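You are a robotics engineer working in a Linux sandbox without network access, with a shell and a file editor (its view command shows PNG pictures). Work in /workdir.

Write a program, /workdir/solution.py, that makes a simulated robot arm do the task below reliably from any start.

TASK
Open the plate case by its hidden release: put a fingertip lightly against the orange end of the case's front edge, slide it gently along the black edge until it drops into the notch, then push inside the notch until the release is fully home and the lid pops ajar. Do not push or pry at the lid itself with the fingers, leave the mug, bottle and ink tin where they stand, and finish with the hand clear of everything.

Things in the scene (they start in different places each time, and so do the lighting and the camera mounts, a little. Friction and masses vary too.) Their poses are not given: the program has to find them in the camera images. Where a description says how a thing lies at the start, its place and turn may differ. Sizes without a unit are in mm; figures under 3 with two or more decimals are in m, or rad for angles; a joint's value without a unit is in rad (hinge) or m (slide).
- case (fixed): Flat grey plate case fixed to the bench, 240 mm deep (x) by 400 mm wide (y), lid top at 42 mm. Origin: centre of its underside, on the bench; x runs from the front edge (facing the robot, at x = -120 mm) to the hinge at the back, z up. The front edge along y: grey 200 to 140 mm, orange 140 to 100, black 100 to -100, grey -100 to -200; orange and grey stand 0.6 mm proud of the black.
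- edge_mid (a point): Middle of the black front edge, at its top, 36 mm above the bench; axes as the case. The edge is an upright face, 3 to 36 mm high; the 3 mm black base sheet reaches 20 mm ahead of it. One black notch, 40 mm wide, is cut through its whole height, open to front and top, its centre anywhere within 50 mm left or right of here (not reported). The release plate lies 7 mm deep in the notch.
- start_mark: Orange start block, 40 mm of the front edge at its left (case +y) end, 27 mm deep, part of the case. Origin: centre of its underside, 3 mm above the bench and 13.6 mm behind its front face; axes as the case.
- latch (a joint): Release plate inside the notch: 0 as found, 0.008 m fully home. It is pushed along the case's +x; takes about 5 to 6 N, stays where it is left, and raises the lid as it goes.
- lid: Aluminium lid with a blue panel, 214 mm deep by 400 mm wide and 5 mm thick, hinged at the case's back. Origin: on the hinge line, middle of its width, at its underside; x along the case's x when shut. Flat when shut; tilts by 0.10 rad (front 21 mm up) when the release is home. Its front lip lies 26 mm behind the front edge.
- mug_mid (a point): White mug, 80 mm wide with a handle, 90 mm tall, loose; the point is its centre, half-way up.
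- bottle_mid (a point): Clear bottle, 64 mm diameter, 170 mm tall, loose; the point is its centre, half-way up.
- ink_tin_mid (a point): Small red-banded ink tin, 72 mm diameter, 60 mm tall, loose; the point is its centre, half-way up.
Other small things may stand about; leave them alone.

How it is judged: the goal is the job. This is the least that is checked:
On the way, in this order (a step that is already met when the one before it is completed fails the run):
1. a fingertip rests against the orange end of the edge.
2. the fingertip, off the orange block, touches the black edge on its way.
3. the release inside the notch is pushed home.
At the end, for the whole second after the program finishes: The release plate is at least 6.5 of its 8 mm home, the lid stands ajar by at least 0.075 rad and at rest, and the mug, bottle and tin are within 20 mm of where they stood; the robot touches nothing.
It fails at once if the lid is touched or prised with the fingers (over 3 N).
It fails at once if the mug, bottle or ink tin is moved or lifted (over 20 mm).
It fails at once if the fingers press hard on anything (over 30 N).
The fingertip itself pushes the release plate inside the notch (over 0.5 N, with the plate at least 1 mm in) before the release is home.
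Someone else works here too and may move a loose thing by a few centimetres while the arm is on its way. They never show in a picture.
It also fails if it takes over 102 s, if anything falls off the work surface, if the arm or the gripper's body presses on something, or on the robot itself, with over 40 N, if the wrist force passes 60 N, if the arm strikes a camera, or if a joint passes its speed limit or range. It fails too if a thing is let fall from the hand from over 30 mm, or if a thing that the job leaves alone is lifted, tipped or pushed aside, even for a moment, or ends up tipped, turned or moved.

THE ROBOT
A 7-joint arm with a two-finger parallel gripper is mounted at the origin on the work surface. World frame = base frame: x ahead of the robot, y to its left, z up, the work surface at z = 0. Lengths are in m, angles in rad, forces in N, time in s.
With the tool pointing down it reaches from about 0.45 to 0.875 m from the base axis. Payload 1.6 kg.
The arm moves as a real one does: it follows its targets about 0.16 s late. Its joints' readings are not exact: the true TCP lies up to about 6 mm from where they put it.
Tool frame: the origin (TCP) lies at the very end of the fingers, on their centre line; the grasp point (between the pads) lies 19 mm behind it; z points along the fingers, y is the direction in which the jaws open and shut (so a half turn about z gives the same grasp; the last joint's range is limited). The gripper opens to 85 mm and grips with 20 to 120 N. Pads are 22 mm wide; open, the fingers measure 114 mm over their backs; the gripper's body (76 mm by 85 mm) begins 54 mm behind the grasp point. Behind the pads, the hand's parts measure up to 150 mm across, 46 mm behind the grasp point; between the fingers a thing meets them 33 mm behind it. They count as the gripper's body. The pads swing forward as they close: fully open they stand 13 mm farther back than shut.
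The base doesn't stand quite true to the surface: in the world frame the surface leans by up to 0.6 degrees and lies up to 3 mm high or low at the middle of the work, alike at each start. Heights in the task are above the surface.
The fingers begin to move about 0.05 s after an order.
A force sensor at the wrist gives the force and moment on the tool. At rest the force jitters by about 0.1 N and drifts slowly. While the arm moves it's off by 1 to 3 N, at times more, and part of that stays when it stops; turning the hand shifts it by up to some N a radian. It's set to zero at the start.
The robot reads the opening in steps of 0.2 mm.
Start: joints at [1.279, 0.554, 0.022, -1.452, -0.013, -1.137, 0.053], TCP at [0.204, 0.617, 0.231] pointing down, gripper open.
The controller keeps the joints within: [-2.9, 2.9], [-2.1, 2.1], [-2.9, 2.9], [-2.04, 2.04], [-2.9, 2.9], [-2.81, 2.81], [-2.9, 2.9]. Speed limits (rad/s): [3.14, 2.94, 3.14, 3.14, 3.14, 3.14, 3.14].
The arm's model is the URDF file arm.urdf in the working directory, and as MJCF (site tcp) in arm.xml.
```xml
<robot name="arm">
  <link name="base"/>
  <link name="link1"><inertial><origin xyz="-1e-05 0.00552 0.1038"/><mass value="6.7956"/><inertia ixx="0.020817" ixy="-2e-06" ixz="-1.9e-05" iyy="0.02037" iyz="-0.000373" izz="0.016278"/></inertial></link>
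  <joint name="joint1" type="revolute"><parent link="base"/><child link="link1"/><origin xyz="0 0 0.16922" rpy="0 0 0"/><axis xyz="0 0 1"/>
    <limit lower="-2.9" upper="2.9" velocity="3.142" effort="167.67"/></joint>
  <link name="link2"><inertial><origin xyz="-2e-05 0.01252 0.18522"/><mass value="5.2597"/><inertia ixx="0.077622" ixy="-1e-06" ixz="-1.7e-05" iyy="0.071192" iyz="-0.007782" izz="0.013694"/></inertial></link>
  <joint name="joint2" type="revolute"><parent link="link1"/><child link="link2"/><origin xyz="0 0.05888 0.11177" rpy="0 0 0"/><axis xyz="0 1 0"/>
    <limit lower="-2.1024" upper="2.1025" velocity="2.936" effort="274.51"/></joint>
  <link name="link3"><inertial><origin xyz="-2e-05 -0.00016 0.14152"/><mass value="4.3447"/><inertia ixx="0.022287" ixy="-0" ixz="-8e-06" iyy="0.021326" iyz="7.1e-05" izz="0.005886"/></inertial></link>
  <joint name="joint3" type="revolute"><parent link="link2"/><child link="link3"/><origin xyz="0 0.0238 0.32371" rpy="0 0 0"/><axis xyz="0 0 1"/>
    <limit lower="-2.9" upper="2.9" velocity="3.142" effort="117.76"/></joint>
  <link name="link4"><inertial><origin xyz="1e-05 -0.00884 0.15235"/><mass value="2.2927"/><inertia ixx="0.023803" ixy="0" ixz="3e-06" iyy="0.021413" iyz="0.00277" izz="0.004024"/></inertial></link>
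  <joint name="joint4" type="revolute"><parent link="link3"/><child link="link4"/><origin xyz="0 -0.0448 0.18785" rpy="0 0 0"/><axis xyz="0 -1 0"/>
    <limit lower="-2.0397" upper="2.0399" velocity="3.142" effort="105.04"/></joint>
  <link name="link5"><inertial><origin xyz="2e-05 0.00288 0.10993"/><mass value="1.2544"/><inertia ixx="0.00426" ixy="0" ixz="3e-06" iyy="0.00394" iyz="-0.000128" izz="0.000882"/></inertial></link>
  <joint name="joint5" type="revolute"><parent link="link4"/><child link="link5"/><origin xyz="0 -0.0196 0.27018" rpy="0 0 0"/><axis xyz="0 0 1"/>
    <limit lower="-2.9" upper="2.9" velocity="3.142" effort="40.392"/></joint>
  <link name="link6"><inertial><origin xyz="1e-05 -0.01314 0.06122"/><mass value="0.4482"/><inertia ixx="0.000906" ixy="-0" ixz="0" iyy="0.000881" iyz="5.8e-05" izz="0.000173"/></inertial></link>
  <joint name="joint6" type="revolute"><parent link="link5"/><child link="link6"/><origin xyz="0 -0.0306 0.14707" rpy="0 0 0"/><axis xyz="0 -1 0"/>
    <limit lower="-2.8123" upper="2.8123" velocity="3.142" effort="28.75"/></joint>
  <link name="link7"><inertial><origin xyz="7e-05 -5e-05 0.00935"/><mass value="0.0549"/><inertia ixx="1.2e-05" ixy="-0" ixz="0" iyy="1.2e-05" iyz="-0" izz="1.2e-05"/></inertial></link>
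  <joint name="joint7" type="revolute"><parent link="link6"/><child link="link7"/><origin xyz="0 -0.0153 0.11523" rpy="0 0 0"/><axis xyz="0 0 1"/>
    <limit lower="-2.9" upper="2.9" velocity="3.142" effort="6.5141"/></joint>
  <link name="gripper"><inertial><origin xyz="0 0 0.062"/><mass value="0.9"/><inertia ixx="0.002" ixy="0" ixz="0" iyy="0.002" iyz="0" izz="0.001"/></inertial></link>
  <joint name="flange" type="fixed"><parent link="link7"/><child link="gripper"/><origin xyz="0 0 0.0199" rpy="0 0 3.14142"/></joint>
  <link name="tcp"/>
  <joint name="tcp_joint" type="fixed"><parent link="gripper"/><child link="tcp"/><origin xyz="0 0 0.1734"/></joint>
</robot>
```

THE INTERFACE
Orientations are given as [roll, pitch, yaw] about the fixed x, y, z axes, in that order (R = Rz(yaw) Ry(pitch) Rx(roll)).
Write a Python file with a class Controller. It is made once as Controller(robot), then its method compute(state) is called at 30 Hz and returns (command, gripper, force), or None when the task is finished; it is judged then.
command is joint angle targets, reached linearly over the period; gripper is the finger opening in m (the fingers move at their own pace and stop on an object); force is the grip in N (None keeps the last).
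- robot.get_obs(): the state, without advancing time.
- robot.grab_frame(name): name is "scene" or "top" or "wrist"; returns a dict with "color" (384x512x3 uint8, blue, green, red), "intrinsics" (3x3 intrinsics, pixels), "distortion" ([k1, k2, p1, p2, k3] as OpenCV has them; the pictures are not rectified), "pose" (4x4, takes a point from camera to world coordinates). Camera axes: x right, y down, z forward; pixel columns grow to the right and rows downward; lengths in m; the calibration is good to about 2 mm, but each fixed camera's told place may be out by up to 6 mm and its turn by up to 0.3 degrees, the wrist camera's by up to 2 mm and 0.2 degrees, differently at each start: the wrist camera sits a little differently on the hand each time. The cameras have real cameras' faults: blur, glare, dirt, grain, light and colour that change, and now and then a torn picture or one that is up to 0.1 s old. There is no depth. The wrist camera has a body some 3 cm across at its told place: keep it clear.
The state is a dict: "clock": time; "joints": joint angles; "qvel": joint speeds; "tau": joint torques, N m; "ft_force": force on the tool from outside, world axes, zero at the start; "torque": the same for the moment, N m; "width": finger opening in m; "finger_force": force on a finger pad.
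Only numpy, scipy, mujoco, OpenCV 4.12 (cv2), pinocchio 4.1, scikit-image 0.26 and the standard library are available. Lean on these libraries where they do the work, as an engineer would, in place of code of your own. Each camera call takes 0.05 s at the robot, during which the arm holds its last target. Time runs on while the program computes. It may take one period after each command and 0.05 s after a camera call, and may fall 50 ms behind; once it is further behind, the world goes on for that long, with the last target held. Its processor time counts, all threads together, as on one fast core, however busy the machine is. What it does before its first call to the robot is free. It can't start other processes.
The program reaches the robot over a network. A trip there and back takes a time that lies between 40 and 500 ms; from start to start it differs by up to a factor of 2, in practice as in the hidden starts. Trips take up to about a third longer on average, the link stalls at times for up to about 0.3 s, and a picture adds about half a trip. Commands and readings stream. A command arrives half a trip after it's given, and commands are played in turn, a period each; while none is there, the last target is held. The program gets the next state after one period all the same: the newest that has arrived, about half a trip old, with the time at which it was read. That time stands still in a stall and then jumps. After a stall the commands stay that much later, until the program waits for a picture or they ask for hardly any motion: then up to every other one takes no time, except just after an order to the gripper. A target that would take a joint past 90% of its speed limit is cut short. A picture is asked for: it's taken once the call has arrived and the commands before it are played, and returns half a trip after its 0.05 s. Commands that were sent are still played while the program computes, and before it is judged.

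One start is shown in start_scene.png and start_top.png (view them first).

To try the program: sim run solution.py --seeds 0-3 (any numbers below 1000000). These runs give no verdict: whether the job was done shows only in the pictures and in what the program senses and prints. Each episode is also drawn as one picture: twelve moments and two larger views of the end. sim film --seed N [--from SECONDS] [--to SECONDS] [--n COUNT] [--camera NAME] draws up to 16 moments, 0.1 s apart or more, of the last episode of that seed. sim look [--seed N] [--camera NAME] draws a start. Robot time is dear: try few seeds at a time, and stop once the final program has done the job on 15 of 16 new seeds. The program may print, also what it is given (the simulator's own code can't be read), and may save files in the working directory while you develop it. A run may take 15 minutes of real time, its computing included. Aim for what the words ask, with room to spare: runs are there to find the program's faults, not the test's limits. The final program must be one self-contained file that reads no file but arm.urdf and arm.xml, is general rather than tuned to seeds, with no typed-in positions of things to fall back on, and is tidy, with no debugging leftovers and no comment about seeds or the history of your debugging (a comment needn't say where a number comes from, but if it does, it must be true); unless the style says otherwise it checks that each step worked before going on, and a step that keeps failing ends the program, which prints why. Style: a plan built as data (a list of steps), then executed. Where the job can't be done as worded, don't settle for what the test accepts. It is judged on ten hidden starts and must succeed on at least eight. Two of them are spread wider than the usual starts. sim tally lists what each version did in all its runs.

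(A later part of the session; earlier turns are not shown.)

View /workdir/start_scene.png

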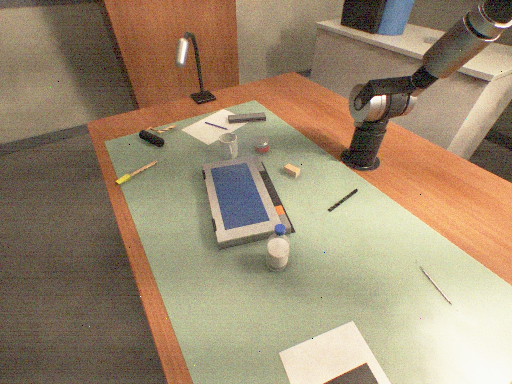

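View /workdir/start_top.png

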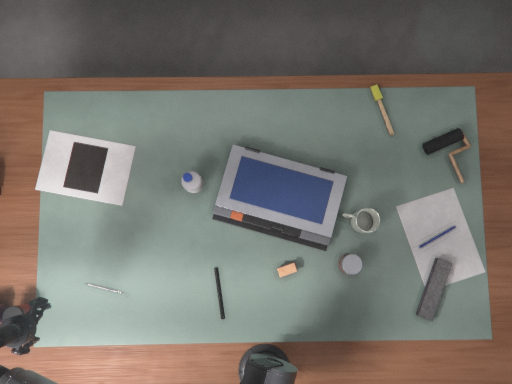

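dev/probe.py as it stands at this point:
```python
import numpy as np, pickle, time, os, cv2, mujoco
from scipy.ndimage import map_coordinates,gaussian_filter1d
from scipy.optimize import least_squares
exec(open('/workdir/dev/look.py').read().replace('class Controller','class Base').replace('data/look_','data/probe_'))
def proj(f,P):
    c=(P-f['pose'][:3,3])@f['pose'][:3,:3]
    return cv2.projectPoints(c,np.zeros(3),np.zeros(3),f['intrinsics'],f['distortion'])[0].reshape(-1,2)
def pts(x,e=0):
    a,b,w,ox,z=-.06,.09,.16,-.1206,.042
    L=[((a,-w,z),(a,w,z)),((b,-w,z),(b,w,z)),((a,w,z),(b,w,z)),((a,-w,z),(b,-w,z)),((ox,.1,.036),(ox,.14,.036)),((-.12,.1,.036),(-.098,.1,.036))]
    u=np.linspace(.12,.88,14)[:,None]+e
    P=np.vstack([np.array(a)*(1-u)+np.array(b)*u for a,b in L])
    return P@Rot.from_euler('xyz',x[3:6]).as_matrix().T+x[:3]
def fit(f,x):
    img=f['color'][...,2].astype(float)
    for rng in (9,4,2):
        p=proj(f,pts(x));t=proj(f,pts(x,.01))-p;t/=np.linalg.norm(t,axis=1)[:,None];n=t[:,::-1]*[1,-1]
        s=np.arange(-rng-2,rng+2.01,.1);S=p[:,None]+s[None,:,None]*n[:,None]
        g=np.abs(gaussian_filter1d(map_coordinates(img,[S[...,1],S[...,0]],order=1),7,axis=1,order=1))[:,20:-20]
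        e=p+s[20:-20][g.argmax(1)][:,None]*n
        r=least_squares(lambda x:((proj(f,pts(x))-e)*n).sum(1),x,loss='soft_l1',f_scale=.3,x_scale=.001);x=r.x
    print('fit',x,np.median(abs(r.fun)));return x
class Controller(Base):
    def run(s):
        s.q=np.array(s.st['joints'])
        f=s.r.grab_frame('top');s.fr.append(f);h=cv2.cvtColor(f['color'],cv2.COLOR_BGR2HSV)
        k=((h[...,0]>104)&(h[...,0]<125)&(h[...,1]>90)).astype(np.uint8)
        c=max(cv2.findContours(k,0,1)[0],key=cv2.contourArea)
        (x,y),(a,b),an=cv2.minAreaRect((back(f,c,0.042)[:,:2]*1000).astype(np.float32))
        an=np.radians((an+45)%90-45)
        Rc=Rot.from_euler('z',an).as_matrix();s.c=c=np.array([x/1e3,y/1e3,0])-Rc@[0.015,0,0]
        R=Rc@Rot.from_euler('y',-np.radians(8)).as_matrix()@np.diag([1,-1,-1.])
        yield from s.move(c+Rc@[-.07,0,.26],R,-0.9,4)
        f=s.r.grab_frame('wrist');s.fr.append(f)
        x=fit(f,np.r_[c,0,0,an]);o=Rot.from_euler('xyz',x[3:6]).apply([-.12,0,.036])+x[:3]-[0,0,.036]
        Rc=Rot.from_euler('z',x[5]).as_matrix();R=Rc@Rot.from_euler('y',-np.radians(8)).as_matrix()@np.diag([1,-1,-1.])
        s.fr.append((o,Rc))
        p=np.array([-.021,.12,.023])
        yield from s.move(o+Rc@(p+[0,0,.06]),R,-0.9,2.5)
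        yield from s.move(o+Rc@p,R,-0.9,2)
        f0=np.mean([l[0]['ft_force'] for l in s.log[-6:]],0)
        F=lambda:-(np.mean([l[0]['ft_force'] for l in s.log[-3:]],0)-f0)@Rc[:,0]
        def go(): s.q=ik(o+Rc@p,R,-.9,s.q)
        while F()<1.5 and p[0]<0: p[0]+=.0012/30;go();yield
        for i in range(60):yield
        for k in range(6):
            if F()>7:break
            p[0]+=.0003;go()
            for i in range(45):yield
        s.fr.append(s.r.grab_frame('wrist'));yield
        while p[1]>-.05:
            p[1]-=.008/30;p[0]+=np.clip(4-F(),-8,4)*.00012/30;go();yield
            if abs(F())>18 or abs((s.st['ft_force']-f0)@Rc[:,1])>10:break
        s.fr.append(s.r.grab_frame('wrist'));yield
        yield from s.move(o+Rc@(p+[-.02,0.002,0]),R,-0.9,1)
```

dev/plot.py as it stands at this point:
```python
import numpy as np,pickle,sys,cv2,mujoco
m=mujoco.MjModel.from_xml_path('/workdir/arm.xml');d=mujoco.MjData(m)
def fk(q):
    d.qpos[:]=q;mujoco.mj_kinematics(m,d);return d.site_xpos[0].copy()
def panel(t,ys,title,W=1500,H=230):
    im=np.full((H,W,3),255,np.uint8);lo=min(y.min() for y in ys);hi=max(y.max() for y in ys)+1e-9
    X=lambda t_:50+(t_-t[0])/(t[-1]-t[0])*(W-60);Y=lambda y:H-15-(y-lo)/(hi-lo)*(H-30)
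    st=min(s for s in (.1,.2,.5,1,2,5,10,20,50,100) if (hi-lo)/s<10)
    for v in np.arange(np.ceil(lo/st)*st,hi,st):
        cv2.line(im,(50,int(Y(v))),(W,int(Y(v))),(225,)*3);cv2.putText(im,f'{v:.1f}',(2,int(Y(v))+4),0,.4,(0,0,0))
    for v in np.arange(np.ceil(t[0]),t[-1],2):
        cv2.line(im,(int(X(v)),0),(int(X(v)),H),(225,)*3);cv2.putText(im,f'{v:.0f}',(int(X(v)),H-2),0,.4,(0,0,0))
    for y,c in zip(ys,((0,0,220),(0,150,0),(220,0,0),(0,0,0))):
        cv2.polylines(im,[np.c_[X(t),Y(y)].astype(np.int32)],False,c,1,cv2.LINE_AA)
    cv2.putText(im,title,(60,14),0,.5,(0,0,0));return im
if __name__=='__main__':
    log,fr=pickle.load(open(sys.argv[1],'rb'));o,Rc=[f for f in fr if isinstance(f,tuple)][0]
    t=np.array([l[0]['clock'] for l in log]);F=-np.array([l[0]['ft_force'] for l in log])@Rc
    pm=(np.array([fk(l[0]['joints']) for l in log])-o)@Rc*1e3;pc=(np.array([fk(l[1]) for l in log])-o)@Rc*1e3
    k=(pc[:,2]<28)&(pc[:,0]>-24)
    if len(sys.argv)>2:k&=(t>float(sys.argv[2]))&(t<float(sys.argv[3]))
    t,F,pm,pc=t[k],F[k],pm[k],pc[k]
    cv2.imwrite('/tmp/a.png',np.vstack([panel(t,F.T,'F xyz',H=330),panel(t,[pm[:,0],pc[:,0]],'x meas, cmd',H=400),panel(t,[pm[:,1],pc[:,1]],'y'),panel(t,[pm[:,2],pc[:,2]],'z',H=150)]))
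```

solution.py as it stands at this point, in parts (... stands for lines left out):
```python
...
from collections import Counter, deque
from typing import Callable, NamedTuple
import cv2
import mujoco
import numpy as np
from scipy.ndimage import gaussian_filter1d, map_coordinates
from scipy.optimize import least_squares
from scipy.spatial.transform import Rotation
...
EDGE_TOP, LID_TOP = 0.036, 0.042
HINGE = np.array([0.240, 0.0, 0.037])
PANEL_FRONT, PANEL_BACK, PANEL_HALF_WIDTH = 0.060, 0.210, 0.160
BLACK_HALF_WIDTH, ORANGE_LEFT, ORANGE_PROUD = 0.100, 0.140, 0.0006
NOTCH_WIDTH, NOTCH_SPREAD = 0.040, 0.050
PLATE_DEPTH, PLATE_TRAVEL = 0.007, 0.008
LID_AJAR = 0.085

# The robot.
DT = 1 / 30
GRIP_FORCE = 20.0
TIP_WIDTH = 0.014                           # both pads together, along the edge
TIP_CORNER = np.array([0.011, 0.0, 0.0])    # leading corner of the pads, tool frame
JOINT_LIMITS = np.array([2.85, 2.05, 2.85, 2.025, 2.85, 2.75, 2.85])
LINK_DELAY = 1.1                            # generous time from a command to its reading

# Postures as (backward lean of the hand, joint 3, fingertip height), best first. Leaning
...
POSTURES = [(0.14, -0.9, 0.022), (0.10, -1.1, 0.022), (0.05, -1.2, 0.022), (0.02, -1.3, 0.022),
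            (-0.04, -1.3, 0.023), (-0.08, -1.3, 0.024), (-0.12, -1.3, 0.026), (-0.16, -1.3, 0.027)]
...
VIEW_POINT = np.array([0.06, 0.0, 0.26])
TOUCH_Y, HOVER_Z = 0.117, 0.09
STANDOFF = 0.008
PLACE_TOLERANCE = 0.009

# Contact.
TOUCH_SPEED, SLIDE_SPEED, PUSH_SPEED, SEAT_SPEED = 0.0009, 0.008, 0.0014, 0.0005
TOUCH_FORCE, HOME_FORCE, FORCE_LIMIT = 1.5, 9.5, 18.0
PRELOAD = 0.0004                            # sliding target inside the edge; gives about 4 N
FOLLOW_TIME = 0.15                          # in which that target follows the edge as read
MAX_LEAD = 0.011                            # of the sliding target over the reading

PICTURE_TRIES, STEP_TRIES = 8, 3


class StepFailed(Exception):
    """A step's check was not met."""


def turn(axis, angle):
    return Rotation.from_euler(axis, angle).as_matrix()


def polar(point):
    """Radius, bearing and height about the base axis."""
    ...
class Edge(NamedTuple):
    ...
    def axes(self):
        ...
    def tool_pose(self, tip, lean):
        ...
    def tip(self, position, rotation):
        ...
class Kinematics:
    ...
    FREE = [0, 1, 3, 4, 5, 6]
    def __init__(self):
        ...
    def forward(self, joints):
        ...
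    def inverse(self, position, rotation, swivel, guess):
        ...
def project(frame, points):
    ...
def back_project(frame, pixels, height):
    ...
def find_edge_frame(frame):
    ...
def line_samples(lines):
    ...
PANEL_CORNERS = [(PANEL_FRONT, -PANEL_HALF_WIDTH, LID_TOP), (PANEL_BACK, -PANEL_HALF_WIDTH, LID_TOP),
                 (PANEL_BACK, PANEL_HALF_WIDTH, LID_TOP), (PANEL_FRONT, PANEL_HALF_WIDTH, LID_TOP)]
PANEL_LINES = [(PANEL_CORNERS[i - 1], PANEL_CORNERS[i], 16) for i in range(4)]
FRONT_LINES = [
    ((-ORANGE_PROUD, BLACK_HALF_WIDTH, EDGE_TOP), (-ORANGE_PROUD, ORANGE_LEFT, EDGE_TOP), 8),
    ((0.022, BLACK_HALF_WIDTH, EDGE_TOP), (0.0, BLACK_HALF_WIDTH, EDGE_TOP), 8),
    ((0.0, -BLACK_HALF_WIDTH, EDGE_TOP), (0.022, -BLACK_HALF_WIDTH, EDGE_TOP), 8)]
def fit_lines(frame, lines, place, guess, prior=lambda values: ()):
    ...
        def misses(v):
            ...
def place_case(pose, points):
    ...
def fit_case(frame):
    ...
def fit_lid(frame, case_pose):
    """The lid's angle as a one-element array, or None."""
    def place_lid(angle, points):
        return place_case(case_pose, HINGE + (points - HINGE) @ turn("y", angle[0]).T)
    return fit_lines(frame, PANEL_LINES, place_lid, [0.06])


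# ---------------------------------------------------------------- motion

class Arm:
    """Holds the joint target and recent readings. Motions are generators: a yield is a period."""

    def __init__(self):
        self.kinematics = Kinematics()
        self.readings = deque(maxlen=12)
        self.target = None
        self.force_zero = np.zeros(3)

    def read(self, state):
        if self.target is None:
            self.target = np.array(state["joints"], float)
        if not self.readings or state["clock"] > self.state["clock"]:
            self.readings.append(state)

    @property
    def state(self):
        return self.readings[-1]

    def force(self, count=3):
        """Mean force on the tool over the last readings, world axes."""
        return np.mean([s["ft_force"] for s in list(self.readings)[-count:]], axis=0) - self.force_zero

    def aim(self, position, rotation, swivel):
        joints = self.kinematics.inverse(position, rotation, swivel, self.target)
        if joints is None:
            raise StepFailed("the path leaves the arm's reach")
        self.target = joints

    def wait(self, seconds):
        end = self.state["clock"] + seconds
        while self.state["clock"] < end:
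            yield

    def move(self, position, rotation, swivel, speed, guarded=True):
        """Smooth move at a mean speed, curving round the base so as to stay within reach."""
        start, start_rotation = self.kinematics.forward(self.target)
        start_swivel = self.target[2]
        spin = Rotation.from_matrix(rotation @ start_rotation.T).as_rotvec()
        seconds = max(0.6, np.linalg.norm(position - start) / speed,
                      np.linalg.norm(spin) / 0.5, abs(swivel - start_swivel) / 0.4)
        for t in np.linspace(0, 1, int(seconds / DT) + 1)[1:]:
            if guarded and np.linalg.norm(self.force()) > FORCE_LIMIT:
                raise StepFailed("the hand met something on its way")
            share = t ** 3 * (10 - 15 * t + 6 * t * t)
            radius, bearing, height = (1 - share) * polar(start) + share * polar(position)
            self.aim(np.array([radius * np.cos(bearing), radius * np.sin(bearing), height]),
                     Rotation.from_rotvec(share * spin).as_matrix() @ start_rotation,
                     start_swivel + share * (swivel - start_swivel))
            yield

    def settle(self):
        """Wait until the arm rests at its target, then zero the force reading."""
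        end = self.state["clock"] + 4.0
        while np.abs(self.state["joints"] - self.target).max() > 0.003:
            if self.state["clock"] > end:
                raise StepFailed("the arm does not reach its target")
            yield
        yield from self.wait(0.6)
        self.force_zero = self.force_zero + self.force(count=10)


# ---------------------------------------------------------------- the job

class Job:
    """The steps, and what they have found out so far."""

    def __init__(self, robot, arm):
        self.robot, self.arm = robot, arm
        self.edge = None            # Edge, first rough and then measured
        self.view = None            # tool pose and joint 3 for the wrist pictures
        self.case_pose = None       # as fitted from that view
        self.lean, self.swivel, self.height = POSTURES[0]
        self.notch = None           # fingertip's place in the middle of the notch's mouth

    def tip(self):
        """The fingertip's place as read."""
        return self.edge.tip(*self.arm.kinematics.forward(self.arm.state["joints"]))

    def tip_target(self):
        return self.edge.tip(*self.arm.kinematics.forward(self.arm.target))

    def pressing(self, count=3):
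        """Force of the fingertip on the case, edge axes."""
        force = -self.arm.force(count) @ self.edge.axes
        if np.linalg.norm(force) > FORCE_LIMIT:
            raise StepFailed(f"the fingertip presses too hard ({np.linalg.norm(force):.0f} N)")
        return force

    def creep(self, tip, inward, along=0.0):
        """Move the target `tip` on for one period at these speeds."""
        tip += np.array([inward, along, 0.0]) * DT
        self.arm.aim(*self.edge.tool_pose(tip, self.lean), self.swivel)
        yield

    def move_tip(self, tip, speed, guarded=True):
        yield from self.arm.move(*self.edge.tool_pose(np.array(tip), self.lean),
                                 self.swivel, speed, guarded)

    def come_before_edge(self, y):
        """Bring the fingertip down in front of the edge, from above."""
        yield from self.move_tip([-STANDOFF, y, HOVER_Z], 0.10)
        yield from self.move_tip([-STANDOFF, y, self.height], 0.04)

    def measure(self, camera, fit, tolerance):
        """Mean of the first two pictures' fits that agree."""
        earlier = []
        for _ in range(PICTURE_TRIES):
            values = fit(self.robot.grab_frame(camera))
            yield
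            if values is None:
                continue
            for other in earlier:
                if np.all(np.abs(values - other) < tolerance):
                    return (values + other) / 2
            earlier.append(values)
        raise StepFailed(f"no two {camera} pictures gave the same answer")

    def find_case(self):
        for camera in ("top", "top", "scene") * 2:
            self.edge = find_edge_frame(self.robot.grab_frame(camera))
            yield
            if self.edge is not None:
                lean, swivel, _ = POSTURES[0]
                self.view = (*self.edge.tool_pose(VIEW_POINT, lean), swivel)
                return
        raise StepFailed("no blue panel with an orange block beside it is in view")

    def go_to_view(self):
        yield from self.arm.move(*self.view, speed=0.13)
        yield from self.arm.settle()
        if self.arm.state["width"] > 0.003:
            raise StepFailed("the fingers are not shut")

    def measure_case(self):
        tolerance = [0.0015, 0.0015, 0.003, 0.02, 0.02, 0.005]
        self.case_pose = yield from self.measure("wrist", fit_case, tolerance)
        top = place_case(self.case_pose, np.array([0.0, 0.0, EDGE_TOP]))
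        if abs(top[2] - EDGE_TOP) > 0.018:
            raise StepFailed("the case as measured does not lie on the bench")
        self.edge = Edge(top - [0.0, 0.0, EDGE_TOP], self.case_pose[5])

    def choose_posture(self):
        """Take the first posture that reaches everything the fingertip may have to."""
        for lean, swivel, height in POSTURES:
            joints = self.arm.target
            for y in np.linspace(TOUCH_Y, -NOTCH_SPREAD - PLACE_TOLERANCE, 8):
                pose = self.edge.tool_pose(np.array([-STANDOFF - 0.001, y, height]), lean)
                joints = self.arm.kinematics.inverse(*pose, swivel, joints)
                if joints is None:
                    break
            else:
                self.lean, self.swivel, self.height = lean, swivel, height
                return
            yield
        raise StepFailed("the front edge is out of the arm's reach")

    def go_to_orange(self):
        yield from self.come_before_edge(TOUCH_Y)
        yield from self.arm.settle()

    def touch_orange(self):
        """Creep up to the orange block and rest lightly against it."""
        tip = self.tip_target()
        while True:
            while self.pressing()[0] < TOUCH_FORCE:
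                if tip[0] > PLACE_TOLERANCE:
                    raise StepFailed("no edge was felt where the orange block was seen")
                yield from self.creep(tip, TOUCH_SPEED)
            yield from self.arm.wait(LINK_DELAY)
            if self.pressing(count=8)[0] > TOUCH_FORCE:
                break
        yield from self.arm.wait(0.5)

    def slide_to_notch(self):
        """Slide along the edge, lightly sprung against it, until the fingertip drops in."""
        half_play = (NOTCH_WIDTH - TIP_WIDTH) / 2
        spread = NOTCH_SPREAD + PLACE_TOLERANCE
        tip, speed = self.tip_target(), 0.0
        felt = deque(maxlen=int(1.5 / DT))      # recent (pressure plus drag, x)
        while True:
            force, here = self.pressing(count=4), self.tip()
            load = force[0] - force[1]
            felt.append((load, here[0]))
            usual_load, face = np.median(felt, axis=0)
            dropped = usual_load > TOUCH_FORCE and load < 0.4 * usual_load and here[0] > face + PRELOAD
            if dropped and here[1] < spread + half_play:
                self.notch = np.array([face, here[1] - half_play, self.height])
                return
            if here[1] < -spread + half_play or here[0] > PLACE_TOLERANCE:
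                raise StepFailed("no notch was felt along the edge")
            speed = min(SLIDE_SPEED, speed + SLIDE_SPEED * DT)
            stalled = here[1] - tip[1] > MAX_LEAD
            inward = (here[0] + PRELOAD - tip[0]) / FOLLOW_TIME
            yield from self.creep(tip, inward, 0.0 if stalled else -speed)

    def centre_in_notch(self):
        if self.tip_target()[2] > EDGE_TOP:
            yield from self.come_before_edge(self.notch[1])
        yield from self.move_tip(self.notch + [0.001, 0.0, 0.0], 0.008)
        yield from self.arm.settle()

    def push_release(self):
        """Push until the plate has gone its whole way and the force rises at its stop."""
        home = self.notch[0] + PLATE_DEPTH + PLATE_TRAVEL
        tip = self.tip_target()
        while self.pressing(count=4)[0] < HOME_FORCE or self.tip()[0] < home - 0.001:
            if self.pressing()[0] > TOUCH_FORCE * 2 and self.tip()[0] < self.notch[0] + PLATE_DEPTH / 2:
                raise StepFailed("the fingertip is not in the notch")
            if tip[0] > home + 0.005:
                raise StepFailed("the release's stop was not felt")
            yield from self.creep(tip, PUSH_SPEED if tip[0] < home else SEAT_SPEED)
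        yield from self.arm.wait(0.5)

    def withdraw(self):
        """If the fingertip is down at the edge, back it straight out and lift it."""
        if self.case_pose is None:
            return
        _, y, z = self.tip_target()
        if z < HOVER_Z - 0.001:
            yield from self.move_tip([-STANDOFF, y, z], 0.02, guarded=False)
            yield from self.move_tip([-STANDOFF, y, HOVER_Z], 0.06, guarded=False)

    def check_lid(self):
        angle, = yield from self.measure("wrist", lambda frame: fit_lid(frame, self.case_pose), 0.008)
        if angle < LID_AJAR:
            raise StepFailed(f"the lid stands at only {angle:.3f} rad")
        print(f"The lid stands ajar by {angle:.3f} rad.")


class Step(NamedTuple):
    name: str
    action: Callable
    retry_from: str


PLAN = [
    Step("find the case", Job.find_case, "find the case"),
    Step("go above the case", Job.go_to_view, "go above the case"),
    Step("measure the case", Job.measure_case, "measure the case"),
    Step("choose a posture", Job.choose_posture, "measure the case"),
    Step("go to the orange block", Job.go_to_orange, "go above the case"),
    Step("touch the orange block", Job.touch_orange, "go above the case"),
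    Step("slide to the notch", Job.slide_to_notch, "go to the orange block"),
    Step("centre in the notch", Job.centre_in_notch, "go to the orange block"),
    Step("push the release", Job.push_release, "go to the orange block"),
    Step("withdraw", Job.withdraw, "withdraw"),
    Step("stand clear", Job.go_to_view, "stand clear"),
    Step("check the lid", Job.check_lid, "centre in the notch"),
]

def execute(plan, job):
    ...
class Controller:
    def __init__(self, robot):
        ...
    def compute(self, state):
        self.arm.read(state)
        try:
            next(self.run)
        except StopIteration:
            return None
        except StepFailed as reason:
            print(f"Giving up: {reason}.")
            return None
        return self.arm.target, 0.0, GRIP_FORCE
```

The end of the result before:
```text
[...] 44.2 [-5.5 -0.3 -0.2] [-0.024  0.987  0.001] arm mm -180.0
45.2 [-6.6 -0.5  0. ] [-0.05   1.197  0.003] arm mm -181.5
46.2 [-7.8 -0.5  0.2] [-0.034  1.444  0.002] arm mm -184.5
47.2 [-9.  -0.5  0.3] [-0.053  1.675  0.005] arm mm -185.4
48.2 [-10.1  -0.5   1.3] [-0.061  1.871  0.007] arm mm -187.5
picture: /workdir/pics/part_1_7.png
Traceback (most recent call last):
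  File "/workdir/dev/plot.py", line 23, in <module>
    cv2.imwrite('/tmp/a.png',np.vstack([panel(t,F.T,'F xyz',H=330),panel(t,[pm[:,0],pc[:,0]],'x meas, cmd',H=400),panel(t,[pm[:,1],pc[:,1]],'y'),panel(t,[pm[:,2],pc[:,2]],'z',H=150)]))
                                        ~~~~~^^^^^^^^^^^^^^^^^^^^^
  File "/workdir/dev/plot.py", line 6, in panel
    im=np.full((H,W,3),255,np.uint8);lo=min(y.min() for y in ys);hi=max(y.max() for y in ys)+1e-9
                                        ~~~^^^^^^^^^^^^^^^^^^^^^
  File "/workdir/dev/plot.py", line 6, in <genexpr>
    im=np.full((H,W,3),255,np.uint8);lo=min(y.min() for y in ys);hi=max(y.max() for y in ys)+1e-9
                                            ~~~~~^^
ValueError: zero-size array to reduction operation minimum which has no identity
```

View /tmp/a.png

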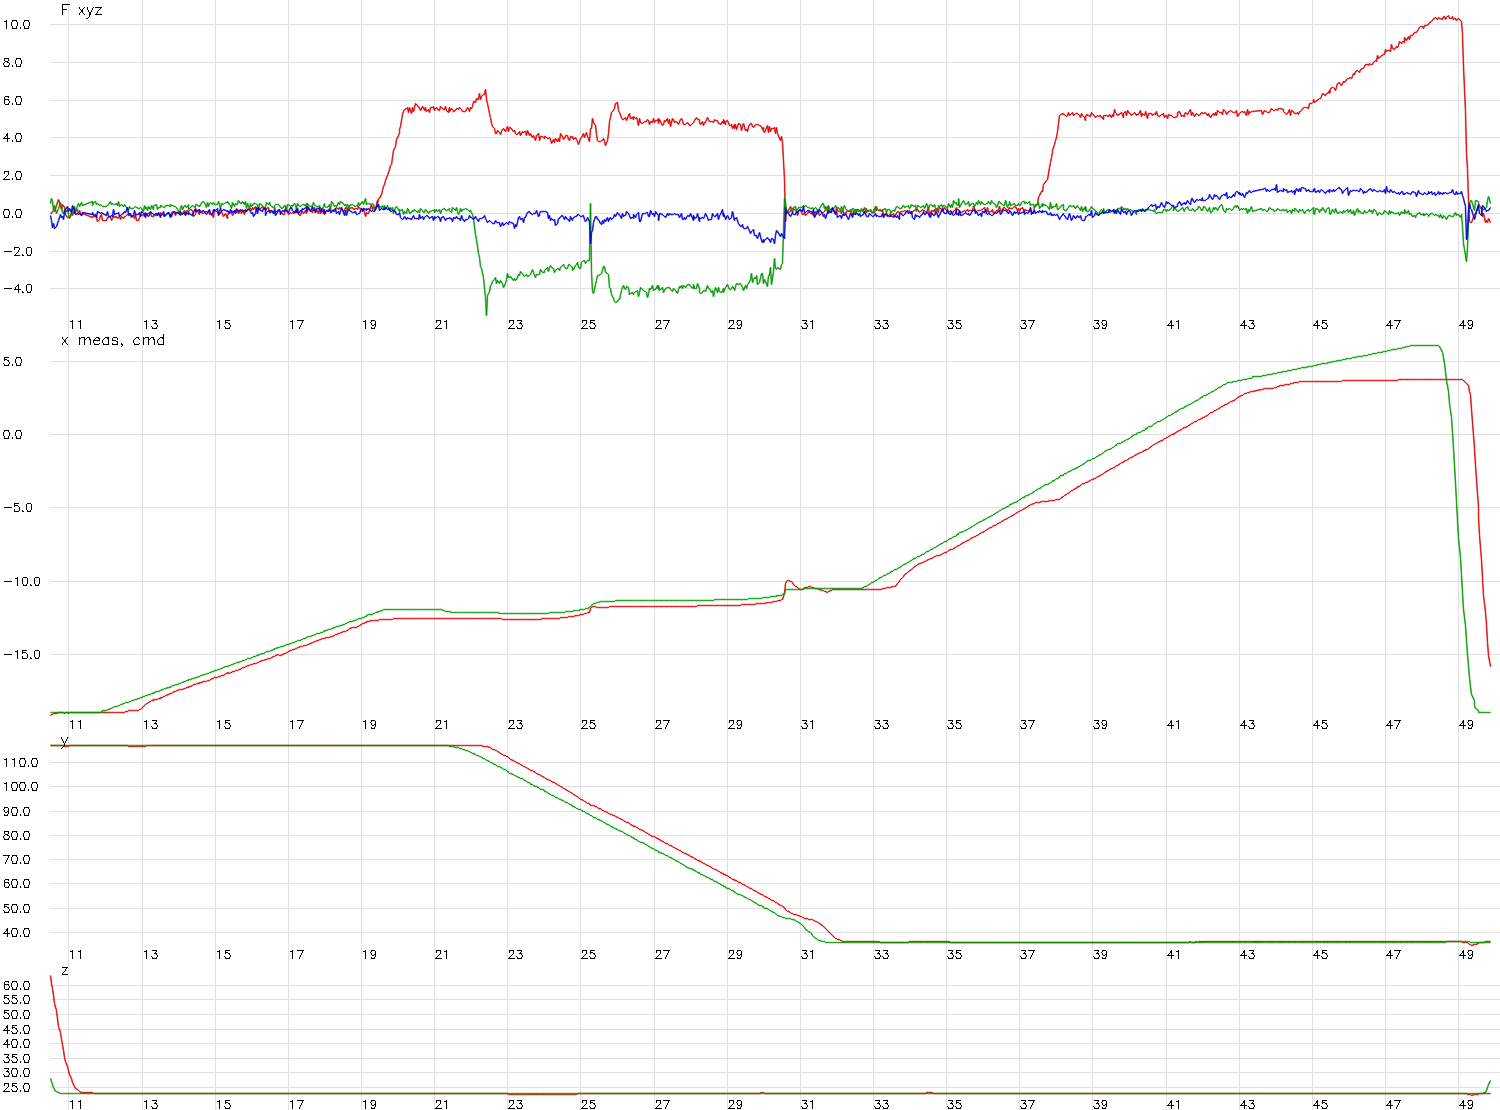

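```bash
cd /workdir; python3 - <<'E'
s=open('solution.py').read()
def rep(a,b,n=1):
    global s
    assert s.count(a)==n,(a,s.count(a))
    s=s.replace(a,b)
a=s.index('    def push_release');b=s.index('    def withdraw')
s=s[:a]+'''    def enter_notch(self):
        """Go most of the way to the plate; nothing may resist."""
        tip = self.tip_target()
        while self.tip()[0] < self.notch[0] + PLATE_DEPTH / 2:
            if self.pressing()[0] > PLATE_FORCE or tip[0] > self.notch[0] + PLATE_DEPTH:
                raise StepFailed("the fingertip is not in the notch")
            yield from self.creep(tip, PUSH_SPEED)

    def push_release(self):
        """Push until the plate has gone its whole way and the force rises at its stop."""
        home = self.notch[0] + PLATE_DEPTH + PLATE_TRAVEL
        tip = self.tip_target()
        while self.pressing(count=4)[0] < HOME_FORCE or self.tip()[0] < home - 0.001:
            if tip[0] > home + 0.005:
                raise StepFailed("the release's stop was not felt where it should be")
            yield from self.creep(tip, PUSH_SPEED if tip[0] < home else SEAT_SPEED)
        yield from self.arm.wait(0.5)

'''+s[b:]
rep('TOUCH_FORCE, HOME_FORCE, FORCE_LIMIT = 1.5, 9.5, 18.0','TOUCH_FORCE, PLATE_FORCE, HOME_FORCE, FORCE_LIMIT = 1.5, 5.0, 9.5, 18.0')
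rep('''    Step("push the release", Job.push_release, "go to the orange block"),
''','''    Step("enter the notch", Job.enter_notch, "go to the orange block"),
    Step("push the release", Job.push_release, "stand clear"),
''')
rep('''"centre in the notch"),
]''','''"centre in the notch"),
    Step("part the fingers", Job.part_fingers, "part the fingers"),
]''')
rep('''rad.")


class Step''','''rad.")

    def part_fingers(self):
        self.arm.opening = REST_OPENING
        yield from self.arm.wait(LINK_DELAY)
        if self.arm.state["width"] < REST_OPENING / 2:
            raise StepFailed("the fingers did not part")


class Step''')
rep('GRIP_FORCE = 20.0','GRIP_FORCE, REST_OPENING = 20.0, 0.020')
rep('''        self.target = None
''','''        self.target = None
        self.opening = 0.0
''')
rep('self.arm.target, 0.0, GRIP','self.arm.target, self.arm.opening, GRIP')
rep('"""Holds the joint target and recent readings.','"""Holds the targets and recent readings.')
open('solution.py','w').write(s)
E
sed -i 's/pc\[:,2\]<28/pc[:,2]<31/' dev/plot.py; rm data/run*; cat solution.py dev/tail.py > dev/logged.py; sim run dev/logged.py --seeds 20-23
cat > dev/sum.py <<'E'
import sys;sys.path.insert(0,'/workdir');sys.path.insert(0,'/workdir/dev')
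import pickle,glob,numpy as np,cv2
from plot import panel,fk
from solution import fit_case
ims=[]
for f in sorted(glob.glob('data/run*')):
    log,fr=pickle.load(open(f,'rb'));o,Rc=fr[-2];mk=dict(fr[-1]);t=np.array([l[0]['clock'] for l in log])
    F=-np.array([l[0]['ft_force'] for l in log])@Rc;k=(t>mk['touch the orange block']-2)&(t<mk['stand clear'])
    ims.append(panel(t[k],F[k].T,f,H=260));print(f,[fit_case(x).round(4) for x in fr[1:3]])
cv2.imwrite('/tmp/a.png',np.vstack(ims))
E
python3 dev/sum.py
```

View /tmp/a.png

```text
seed 20: ran (68.74 s)
  peaks (forces smoothed over 0.04 s; joint_speed as a share of its limit): {'wrist_N': 11.62, 'joint_speed': 0.27}
  printed:
    The lid stands ajar by 0.100 rad.
    /workdir/data/run_460_92.pkl lean 0.1 notch [ 0.00092644 -0.04348013  0.022     ] pics 5 pose [ 0.4593  0.0922  0.0017 -0.0032  0.0241  0.0067]
    [0.0, 0.4, 6.1, 7.3, 7.3, 12.2, 22.6, 42.1, 44.2, 46.5, 59.8, 62.2, 64.8, 66.0]
seed 21: ran (56.05 s)
  peaks (forces smoothed over 0.04 s; joint_speed as a share of its limit): {'wrist_N': 10.97, 'joint_speed': 0.17}
  printed:
    The lid stands ajar by 0.101 rad.
    /workdir/data/run_486_41.pkl lean 0.14 notch [-0.00091153  0.04725347  0.022     ] pics 5 pose [ 0.4854  0.0412  0.0009 -0.0084  0.0192 -0.2538]
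    [0.0, 0.5, 6.6, 8.1, 8.1, 13.0, 22.2, 30.3, 32.4, 34.7, 46.8, 49.1, 51.7, 53.2]
seed 22: ran (56.86 s)
  peaks (forces smoothed over 0.04 s; joint_speed as a share of its limit): {'wrist_N': 11.01, 'joint_speed': 0.16}
  printed:
    The lid stands ajar by 0.101 rad.
    /workdir/data/run_495_-161.pkl lean 0.14 notch [0.00012068 0.04720793 0.022     ] pics 5 pose [ 0.4948 -0.1614 -0.0013  0.0021  0.0203  0.0871]
    [0.0, 0.3, 7.8, 8.8, 8.8, 13.8, 23.9, 31.9, 33.9, 36.2, 48.1, 50.5, 53.0, 54.1]
seed 23: ran (57.95 s)
  peaks (forces smoothed over 0.04 s; joint_speed as a share of its limit): {'wrist_N': 11.41, 'joint_speed': 0.26}
  printed:
    The lid stands ajar by 0.101 rad.
    /workdir/data/run_477_82.pkl lean 0.1 notch [0.00057987 0.03450209 0.022     ] pics 5 pose [ 0.4763  0.0828  0.0026 -0.0114  0.0284 -0.2414]
    [0.0, 0.4, 6.0, 7.1, 7.1, 11.8, 22.3, 31.9, 33.9, 36.2, 49.3, 51.7, 54.2, 55.2]
seed 20 drawn, picture: /workdir/pics/film_16_20.png
seed 21 drawn, picture: /workdir/pics/film_16_21.png
seed 22 drawn, picture: /workdir/pics/film_16_22.png
seed 23 drawn, picture: /workdir/pics/film_16_23.png
4 run
data/run_460_92.pkl [array([ 0.4593,  0.0922,  0.0017, -0.0031,  0.0239,  0.0067]), array([ 0.4593,  0.0922,  0.0018, -0.0034,  0.0243,  0.0067])]
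data/run_477_82.pkl [array([ 0.4763,  0.0828,  0.0026, -0.0115,  0.028 , -0.2414]), array([ 0.4763,  0.0828,  0.0027, -0.0114,  0.0287, -0.2414])]
data/run_486_41.pkl [array([ 0.4854,  0.0412,  0.0009, -0.0087,  0.0191, -0.2538]), array([ 0.4854,  0.0412,  0.0009, -0.0081,  0.0193, -0.2538])]
data/run_495_-161.pkl [array([ 0.4948, -0.1614, -0.0013,  0.0018,  0.0207,  0.0871]), array([ 0.4948, -0.1614, -0.0013,  0.0023,  0.02  ,  0.0871])]
```

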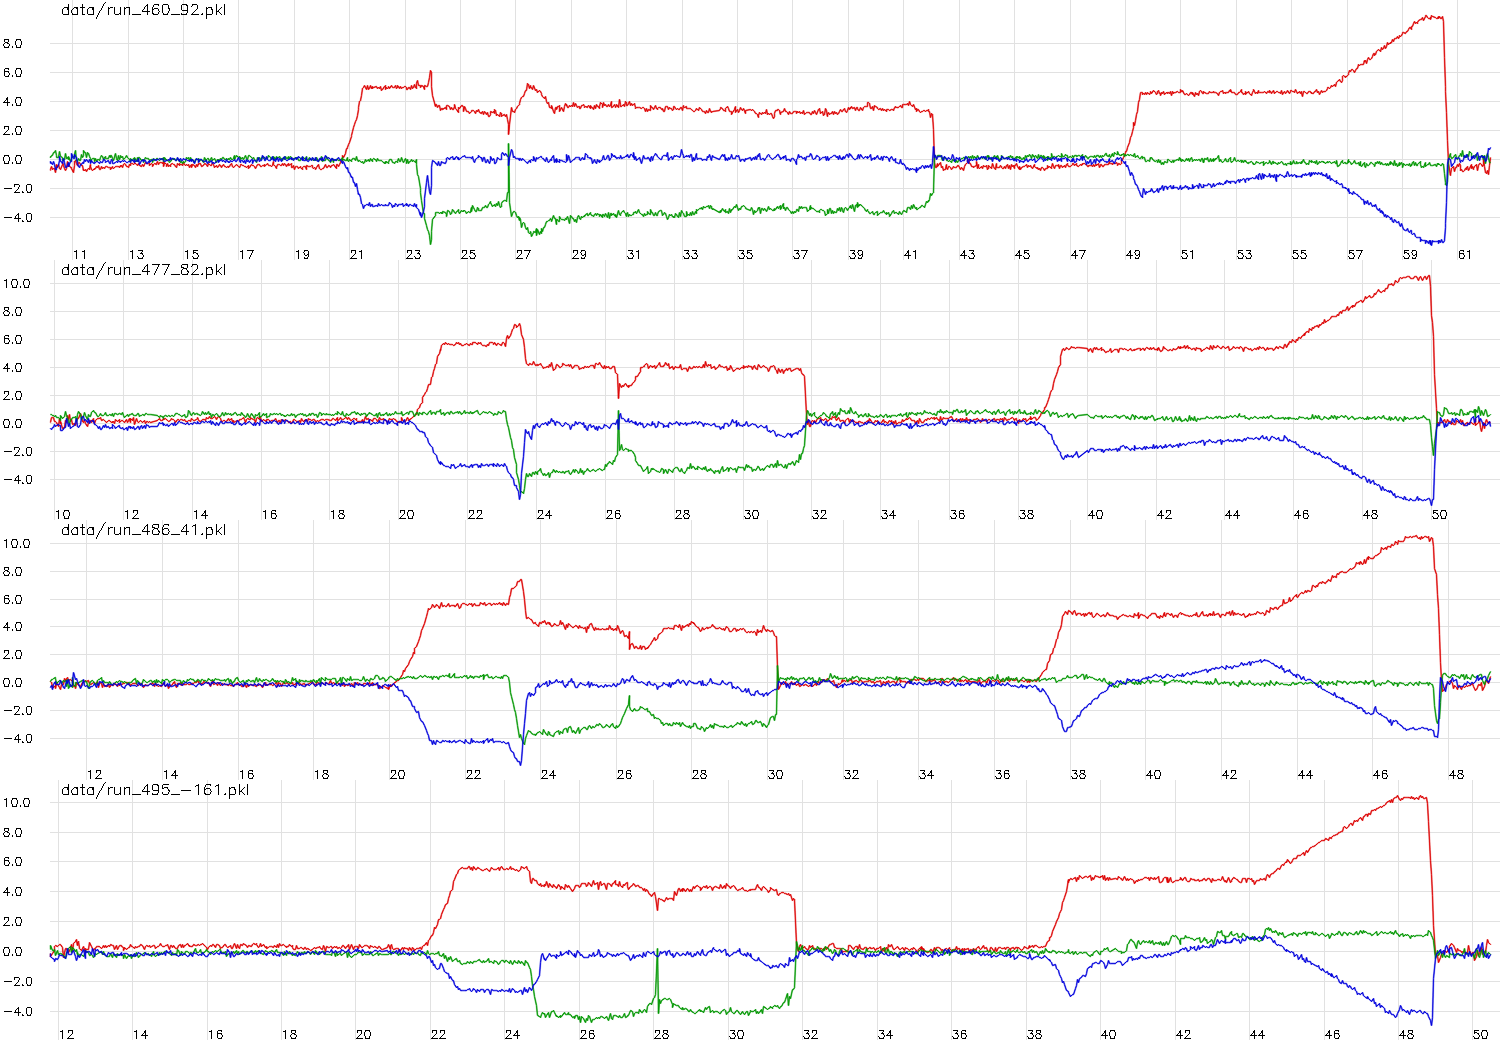

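```bash
cd /workdir; python3 - <<'E'
s=open('solution.py').read()
def rep(a,b,n=1):
    global s
    assert s.count(a)==n,(a,s.count(a))
    s=s.replace(a,b)
rep('''PICTURE_TRIES, STEP_TRIES = 8, 3
''','''PICTURE_TRIES, STEP_TRIES = 8, 3
LAST_RETRY = 68.0                           # clock after which a retry would end too late
''')
rep('''from None
''','''from None
            if job.arm.state["clock"] > LAST_RETRY:
                raise StepFailed(f"no time is left to repeat '{step.name}'") from None
''')
open('solution.py','w').write(s)
E
sim run solution.py --seeds 100-107
```

```text
seed 100: ran (62.32 s)
  peaks (forces smoothed over 0.04 s; joint_speed as a share of its limit): {'wrist_N': 10.87, 'joint_speed': 0.17}
  printed:
    The lid stands ajar by 0.099 rad.
seed 101: ran (59.3 s)
  peaks (forces smoothed over 0.04 s; joint_speed as a share of its limit): {'wrist_N': 10.68, 'joint_speed': 0.17}
  printed:
    The lid stands ajar by 0.100 rad.
seed 102: ran (63.58 s)
  peaks (forces smoothed over 0.04 s; joint_speed as a share of its limit): {'wrist_N': 11.88, 'joint_speed': 0.27}
  printed:
    The lid stands ajar by 0.102 rad.
seed 103: ran (71.31 s)
  peaks (forces smoothed over 0.04 s; joint_speed as a share of its limit): {'wrist_N': 10.31, 'joint_speed': 0.3}
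  printed:
    The lid stands ajar by 0.099 rad.
seed 104: ran (59.01 s)
  peaks (forces smoothed over 0.04 s; joint_speed as a share of its limit): {'wrist_N': 13.08, 'joint_speed': 0.15}
  printed:
    The lid stands ajar by 0.102 rad.
seed 105: ran (65.43 s)
  peaks (forces smoothed over 0.04 s; joint_speed as a share of its limit): {'wrist_N': 13.05, 'joint_speed': 0.19}
  printed:
    The lid stands ajar by 0.102 rad.
seed 106: ran (65.09 s)
  peaks (forces smoothed over 0.04 s; joint_speed as a share of its limit): {'wrist_N': 10.1, 'joint_speed': 0.17}
  printed:
    The lid stands ajar by 0.097 rad.
seed 107: ran (68.8 s)
  peaks (forces smoothed over 0.04 s; joint_speed as a share of its limit): {'wrist_N': 10.35, 'joint_speed': 0.31}
  printed:
    The lid stands ajar by 0.101 rad.
seed 100 drawn, picture: /workdir/pics/film_24_100.png
seed 101 drawn, picture: /workdir/pics/film_24_101.png
seed 102 drawn, picture: /workdir/pics/film_24_102.png
seed 103 drawn, picture: /workdir/pics/film_24_103.png
seed 104 drawn, picture: /workdir/pics/film_24_104.png
seed 105 drawn, picture: /workdir/pics/film_24_105.png
seed 106 drawn, picture: /workdir/pics/film_24_106.png
seed 107 drawn, picture: /workdir/pics/film_24_107.png
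8 run
```

```bash
cd /workdir; sim run solution.py --seeds 108-115 | grep -v drawn; sim tally; python3 -c "
import cv2,numpy as np,glob
for b,name in ((100,'a'),(108,'b')):
    t=[]
    for s in range(b,b+8):
        a=cv2.imread(glob.glob(f'pics/film_*_{s}.png')[0])
        t.append(np.hstack([a[0:225,0:300],a[225:450,0:300],a[450:675,900:1200]]))
    t=[cv2.resize(x[40:],None,fx=1.1,fy=1.1) for x in t]
    cv2.imwrite(f'/tmp/{name}.png',np.vstack([np.hstack(t[i:i+2]) for i in range(0,8,2)]))
"
```

View /tmp/a.png

View /tmp/b.png

```text
seed 108: ran (67.26 s)
  peaks (forces smoothed over 0.04 s; joint_speed as a share of its limit): {'wrist_N': 11.92, 'joint_speed': 0.18}
  printed:
    The lid stands ajar by 0.101 rad.
seed 109: ran (64.97 s)
  peaks (forces smoothed over 0.04 s; joint_speed as a share of its limit): {'wrist_N': 12.74, 'joint_speed': 0.2}
  printed:
    The lid stands ajar by 0.100 rad.
seed 110: ran (58.97 s)
  peaks (forces smoothed over 0.04 s; joint_speed as a share of its limit): {'wrist_N': 10.73, 'joint_speed': 0.17}
  printed:
    The lid stands ajar by 0.102 rad.
seed 111: ran (68.1 s)
  peaks (forces smoothed over 0.04 s; joint_speed as a share of its limit): {'wrist_N': 11.73, 'joint_speed': 0.27}
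  printed:
    The lid stands ajar by 0.102 rad.
seed 112: ran (63.11 s)
  peaks (forces smoothed over 0.04 s; joint_speed as a share of its limit): {'wrist_N': 10.78, 'joint_speed': 0.34}
  printed:
    The lid stands ajar by 0.101 rad.
seed 113: ran (56.74 s)
  peaks (forces smoothed over 0.04 s; joint_speed as a share of its limit): {'wrist_N': 11.85, 'joint_speed': 0.24}
  printed:
    The lid stands ajar by 0.100 rad.
seed 114: ran (63.24 s)
  peaks (forces smoothed over 0.04 s; joint_speed as a share of its limit): {'wrist_N': 10.4, 'joint_speed': 0.25}
  printed:
    The lid stands ajar by 0.099 rad.
seed 115: ran (67.3 s)
  peaks (forces smoothed over 0.04 s; joint_speed as a share of its limit): {'wrist_N': 11.97, 'joint_speed': 0.26}
  printed:
    The lid stands ajar by 0.099 rad.
8 run
version 1, dev/grab.py: 2 runs, on seeds 0-1; peak wrist force 0 N, highest fall 0 mm, largest shift of a thing to be left alone 0 mm
version 2, dev/look.py: 2 runs, on seeds 11,14; peak wrist force 0 N, highest fall 0 mm, largest shift of a thing to be left alone 0 mm
version 3, dev/probe.py: 1 runs, on seeds 4; peak wrist force 21 N, highest fall 0 mm, largest shift of a thing to be left alone 0 mm
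version 4, dev/logged.py: 3 runs, on seeds 11-13; peak wrist force 12 N, highest fall 0 mm, largest shift of a thing to be left alone 0 mm
version 5, dev/logged.py: 2 runs, on seeds 11-12; peak wrist force 10 N, highest fall 0 mm, largest shift of a thing to be left alone 0 mm
version 6, dev/forced.py: 1 runs, on seeds 7; peak wrist force 10 N, highest fall 0 mm, largest shift of a thing to be left alone 0 mm
version 7, dev/forced.py: 1 runs, on seeds 7; peak wrist force 10 N, highest fall 0 mm, largest shift of a thing to be left alone 0 mm
version 8, dev/logged.py: 4 runs, on seeds 20-23; peak wrist force 12 N, highest fall 0 mm, largest shift of a thing to be left alone 0 mm
version 9, solution.py as it stands: 16 runs, on seeds 100-115; peak wrist force 13 N, highest fall 0 mm, largest shift of a thing to be left alone 0 mm
```

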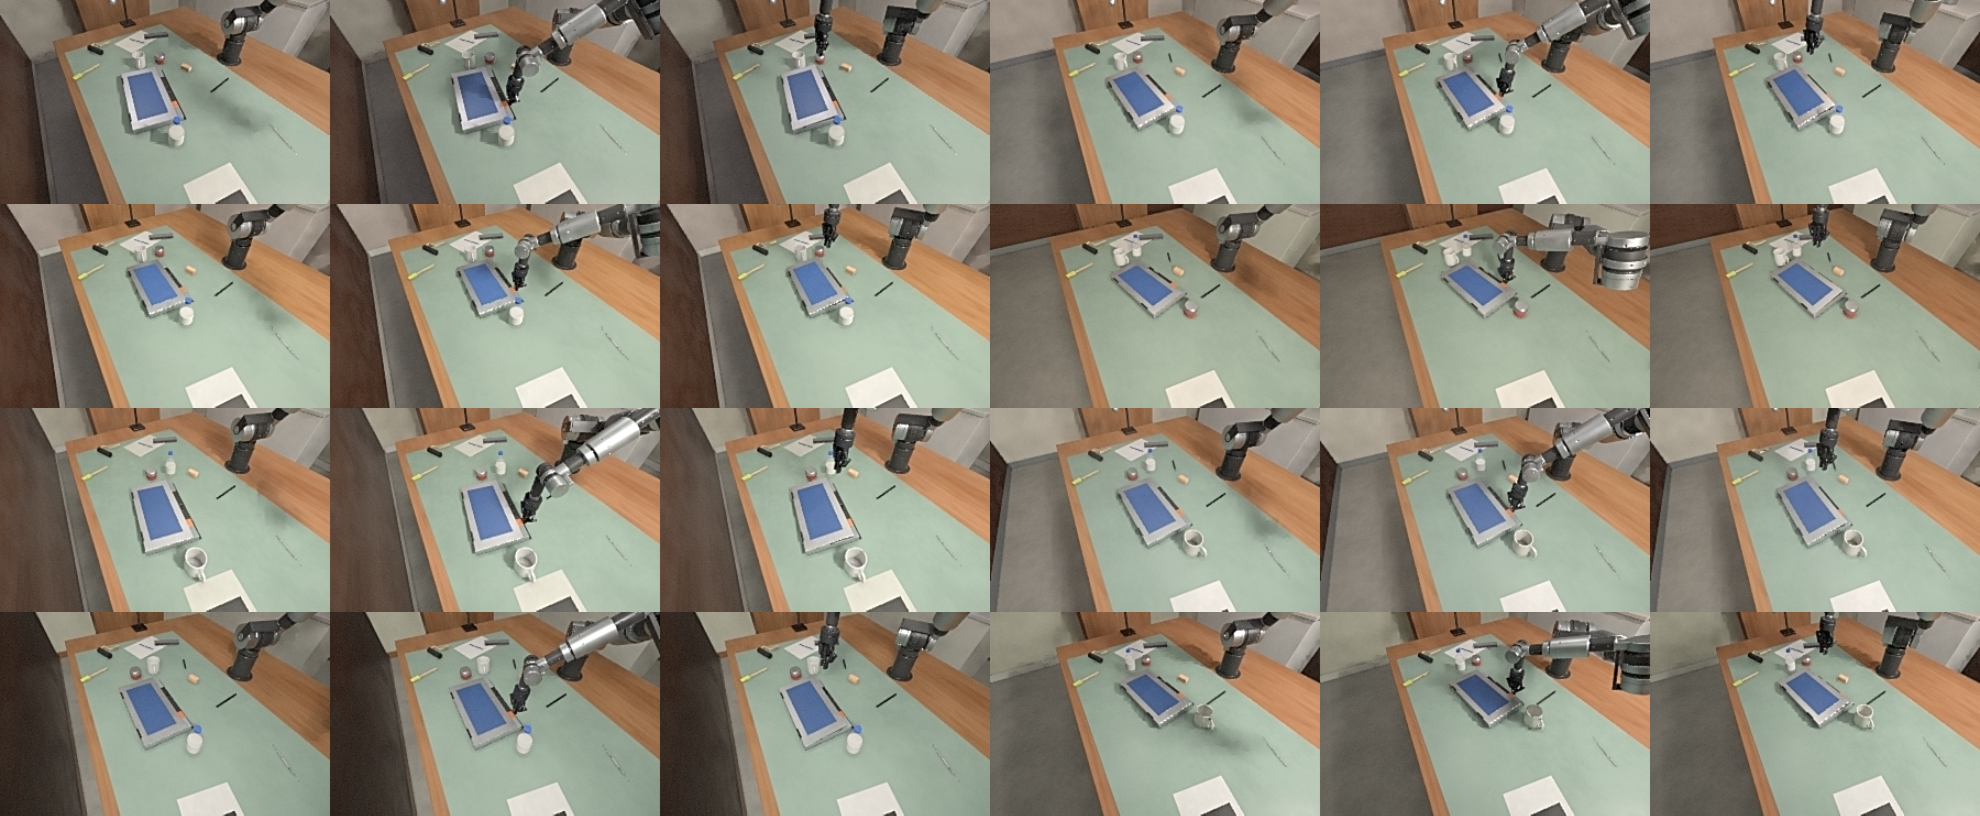

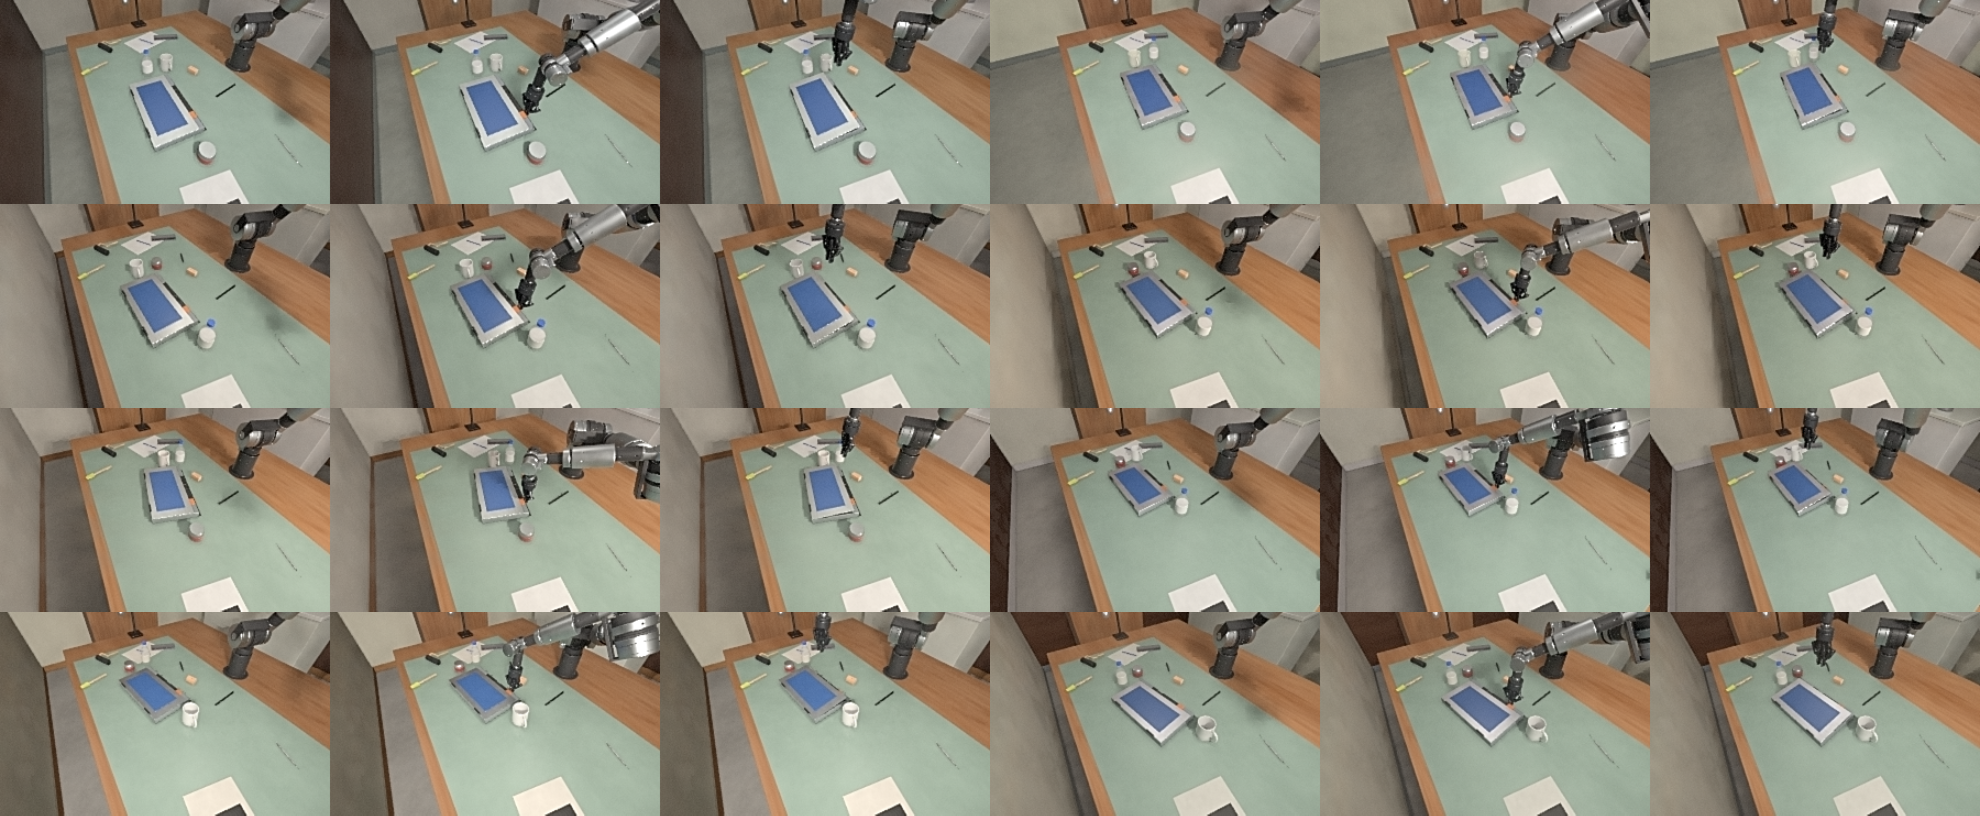

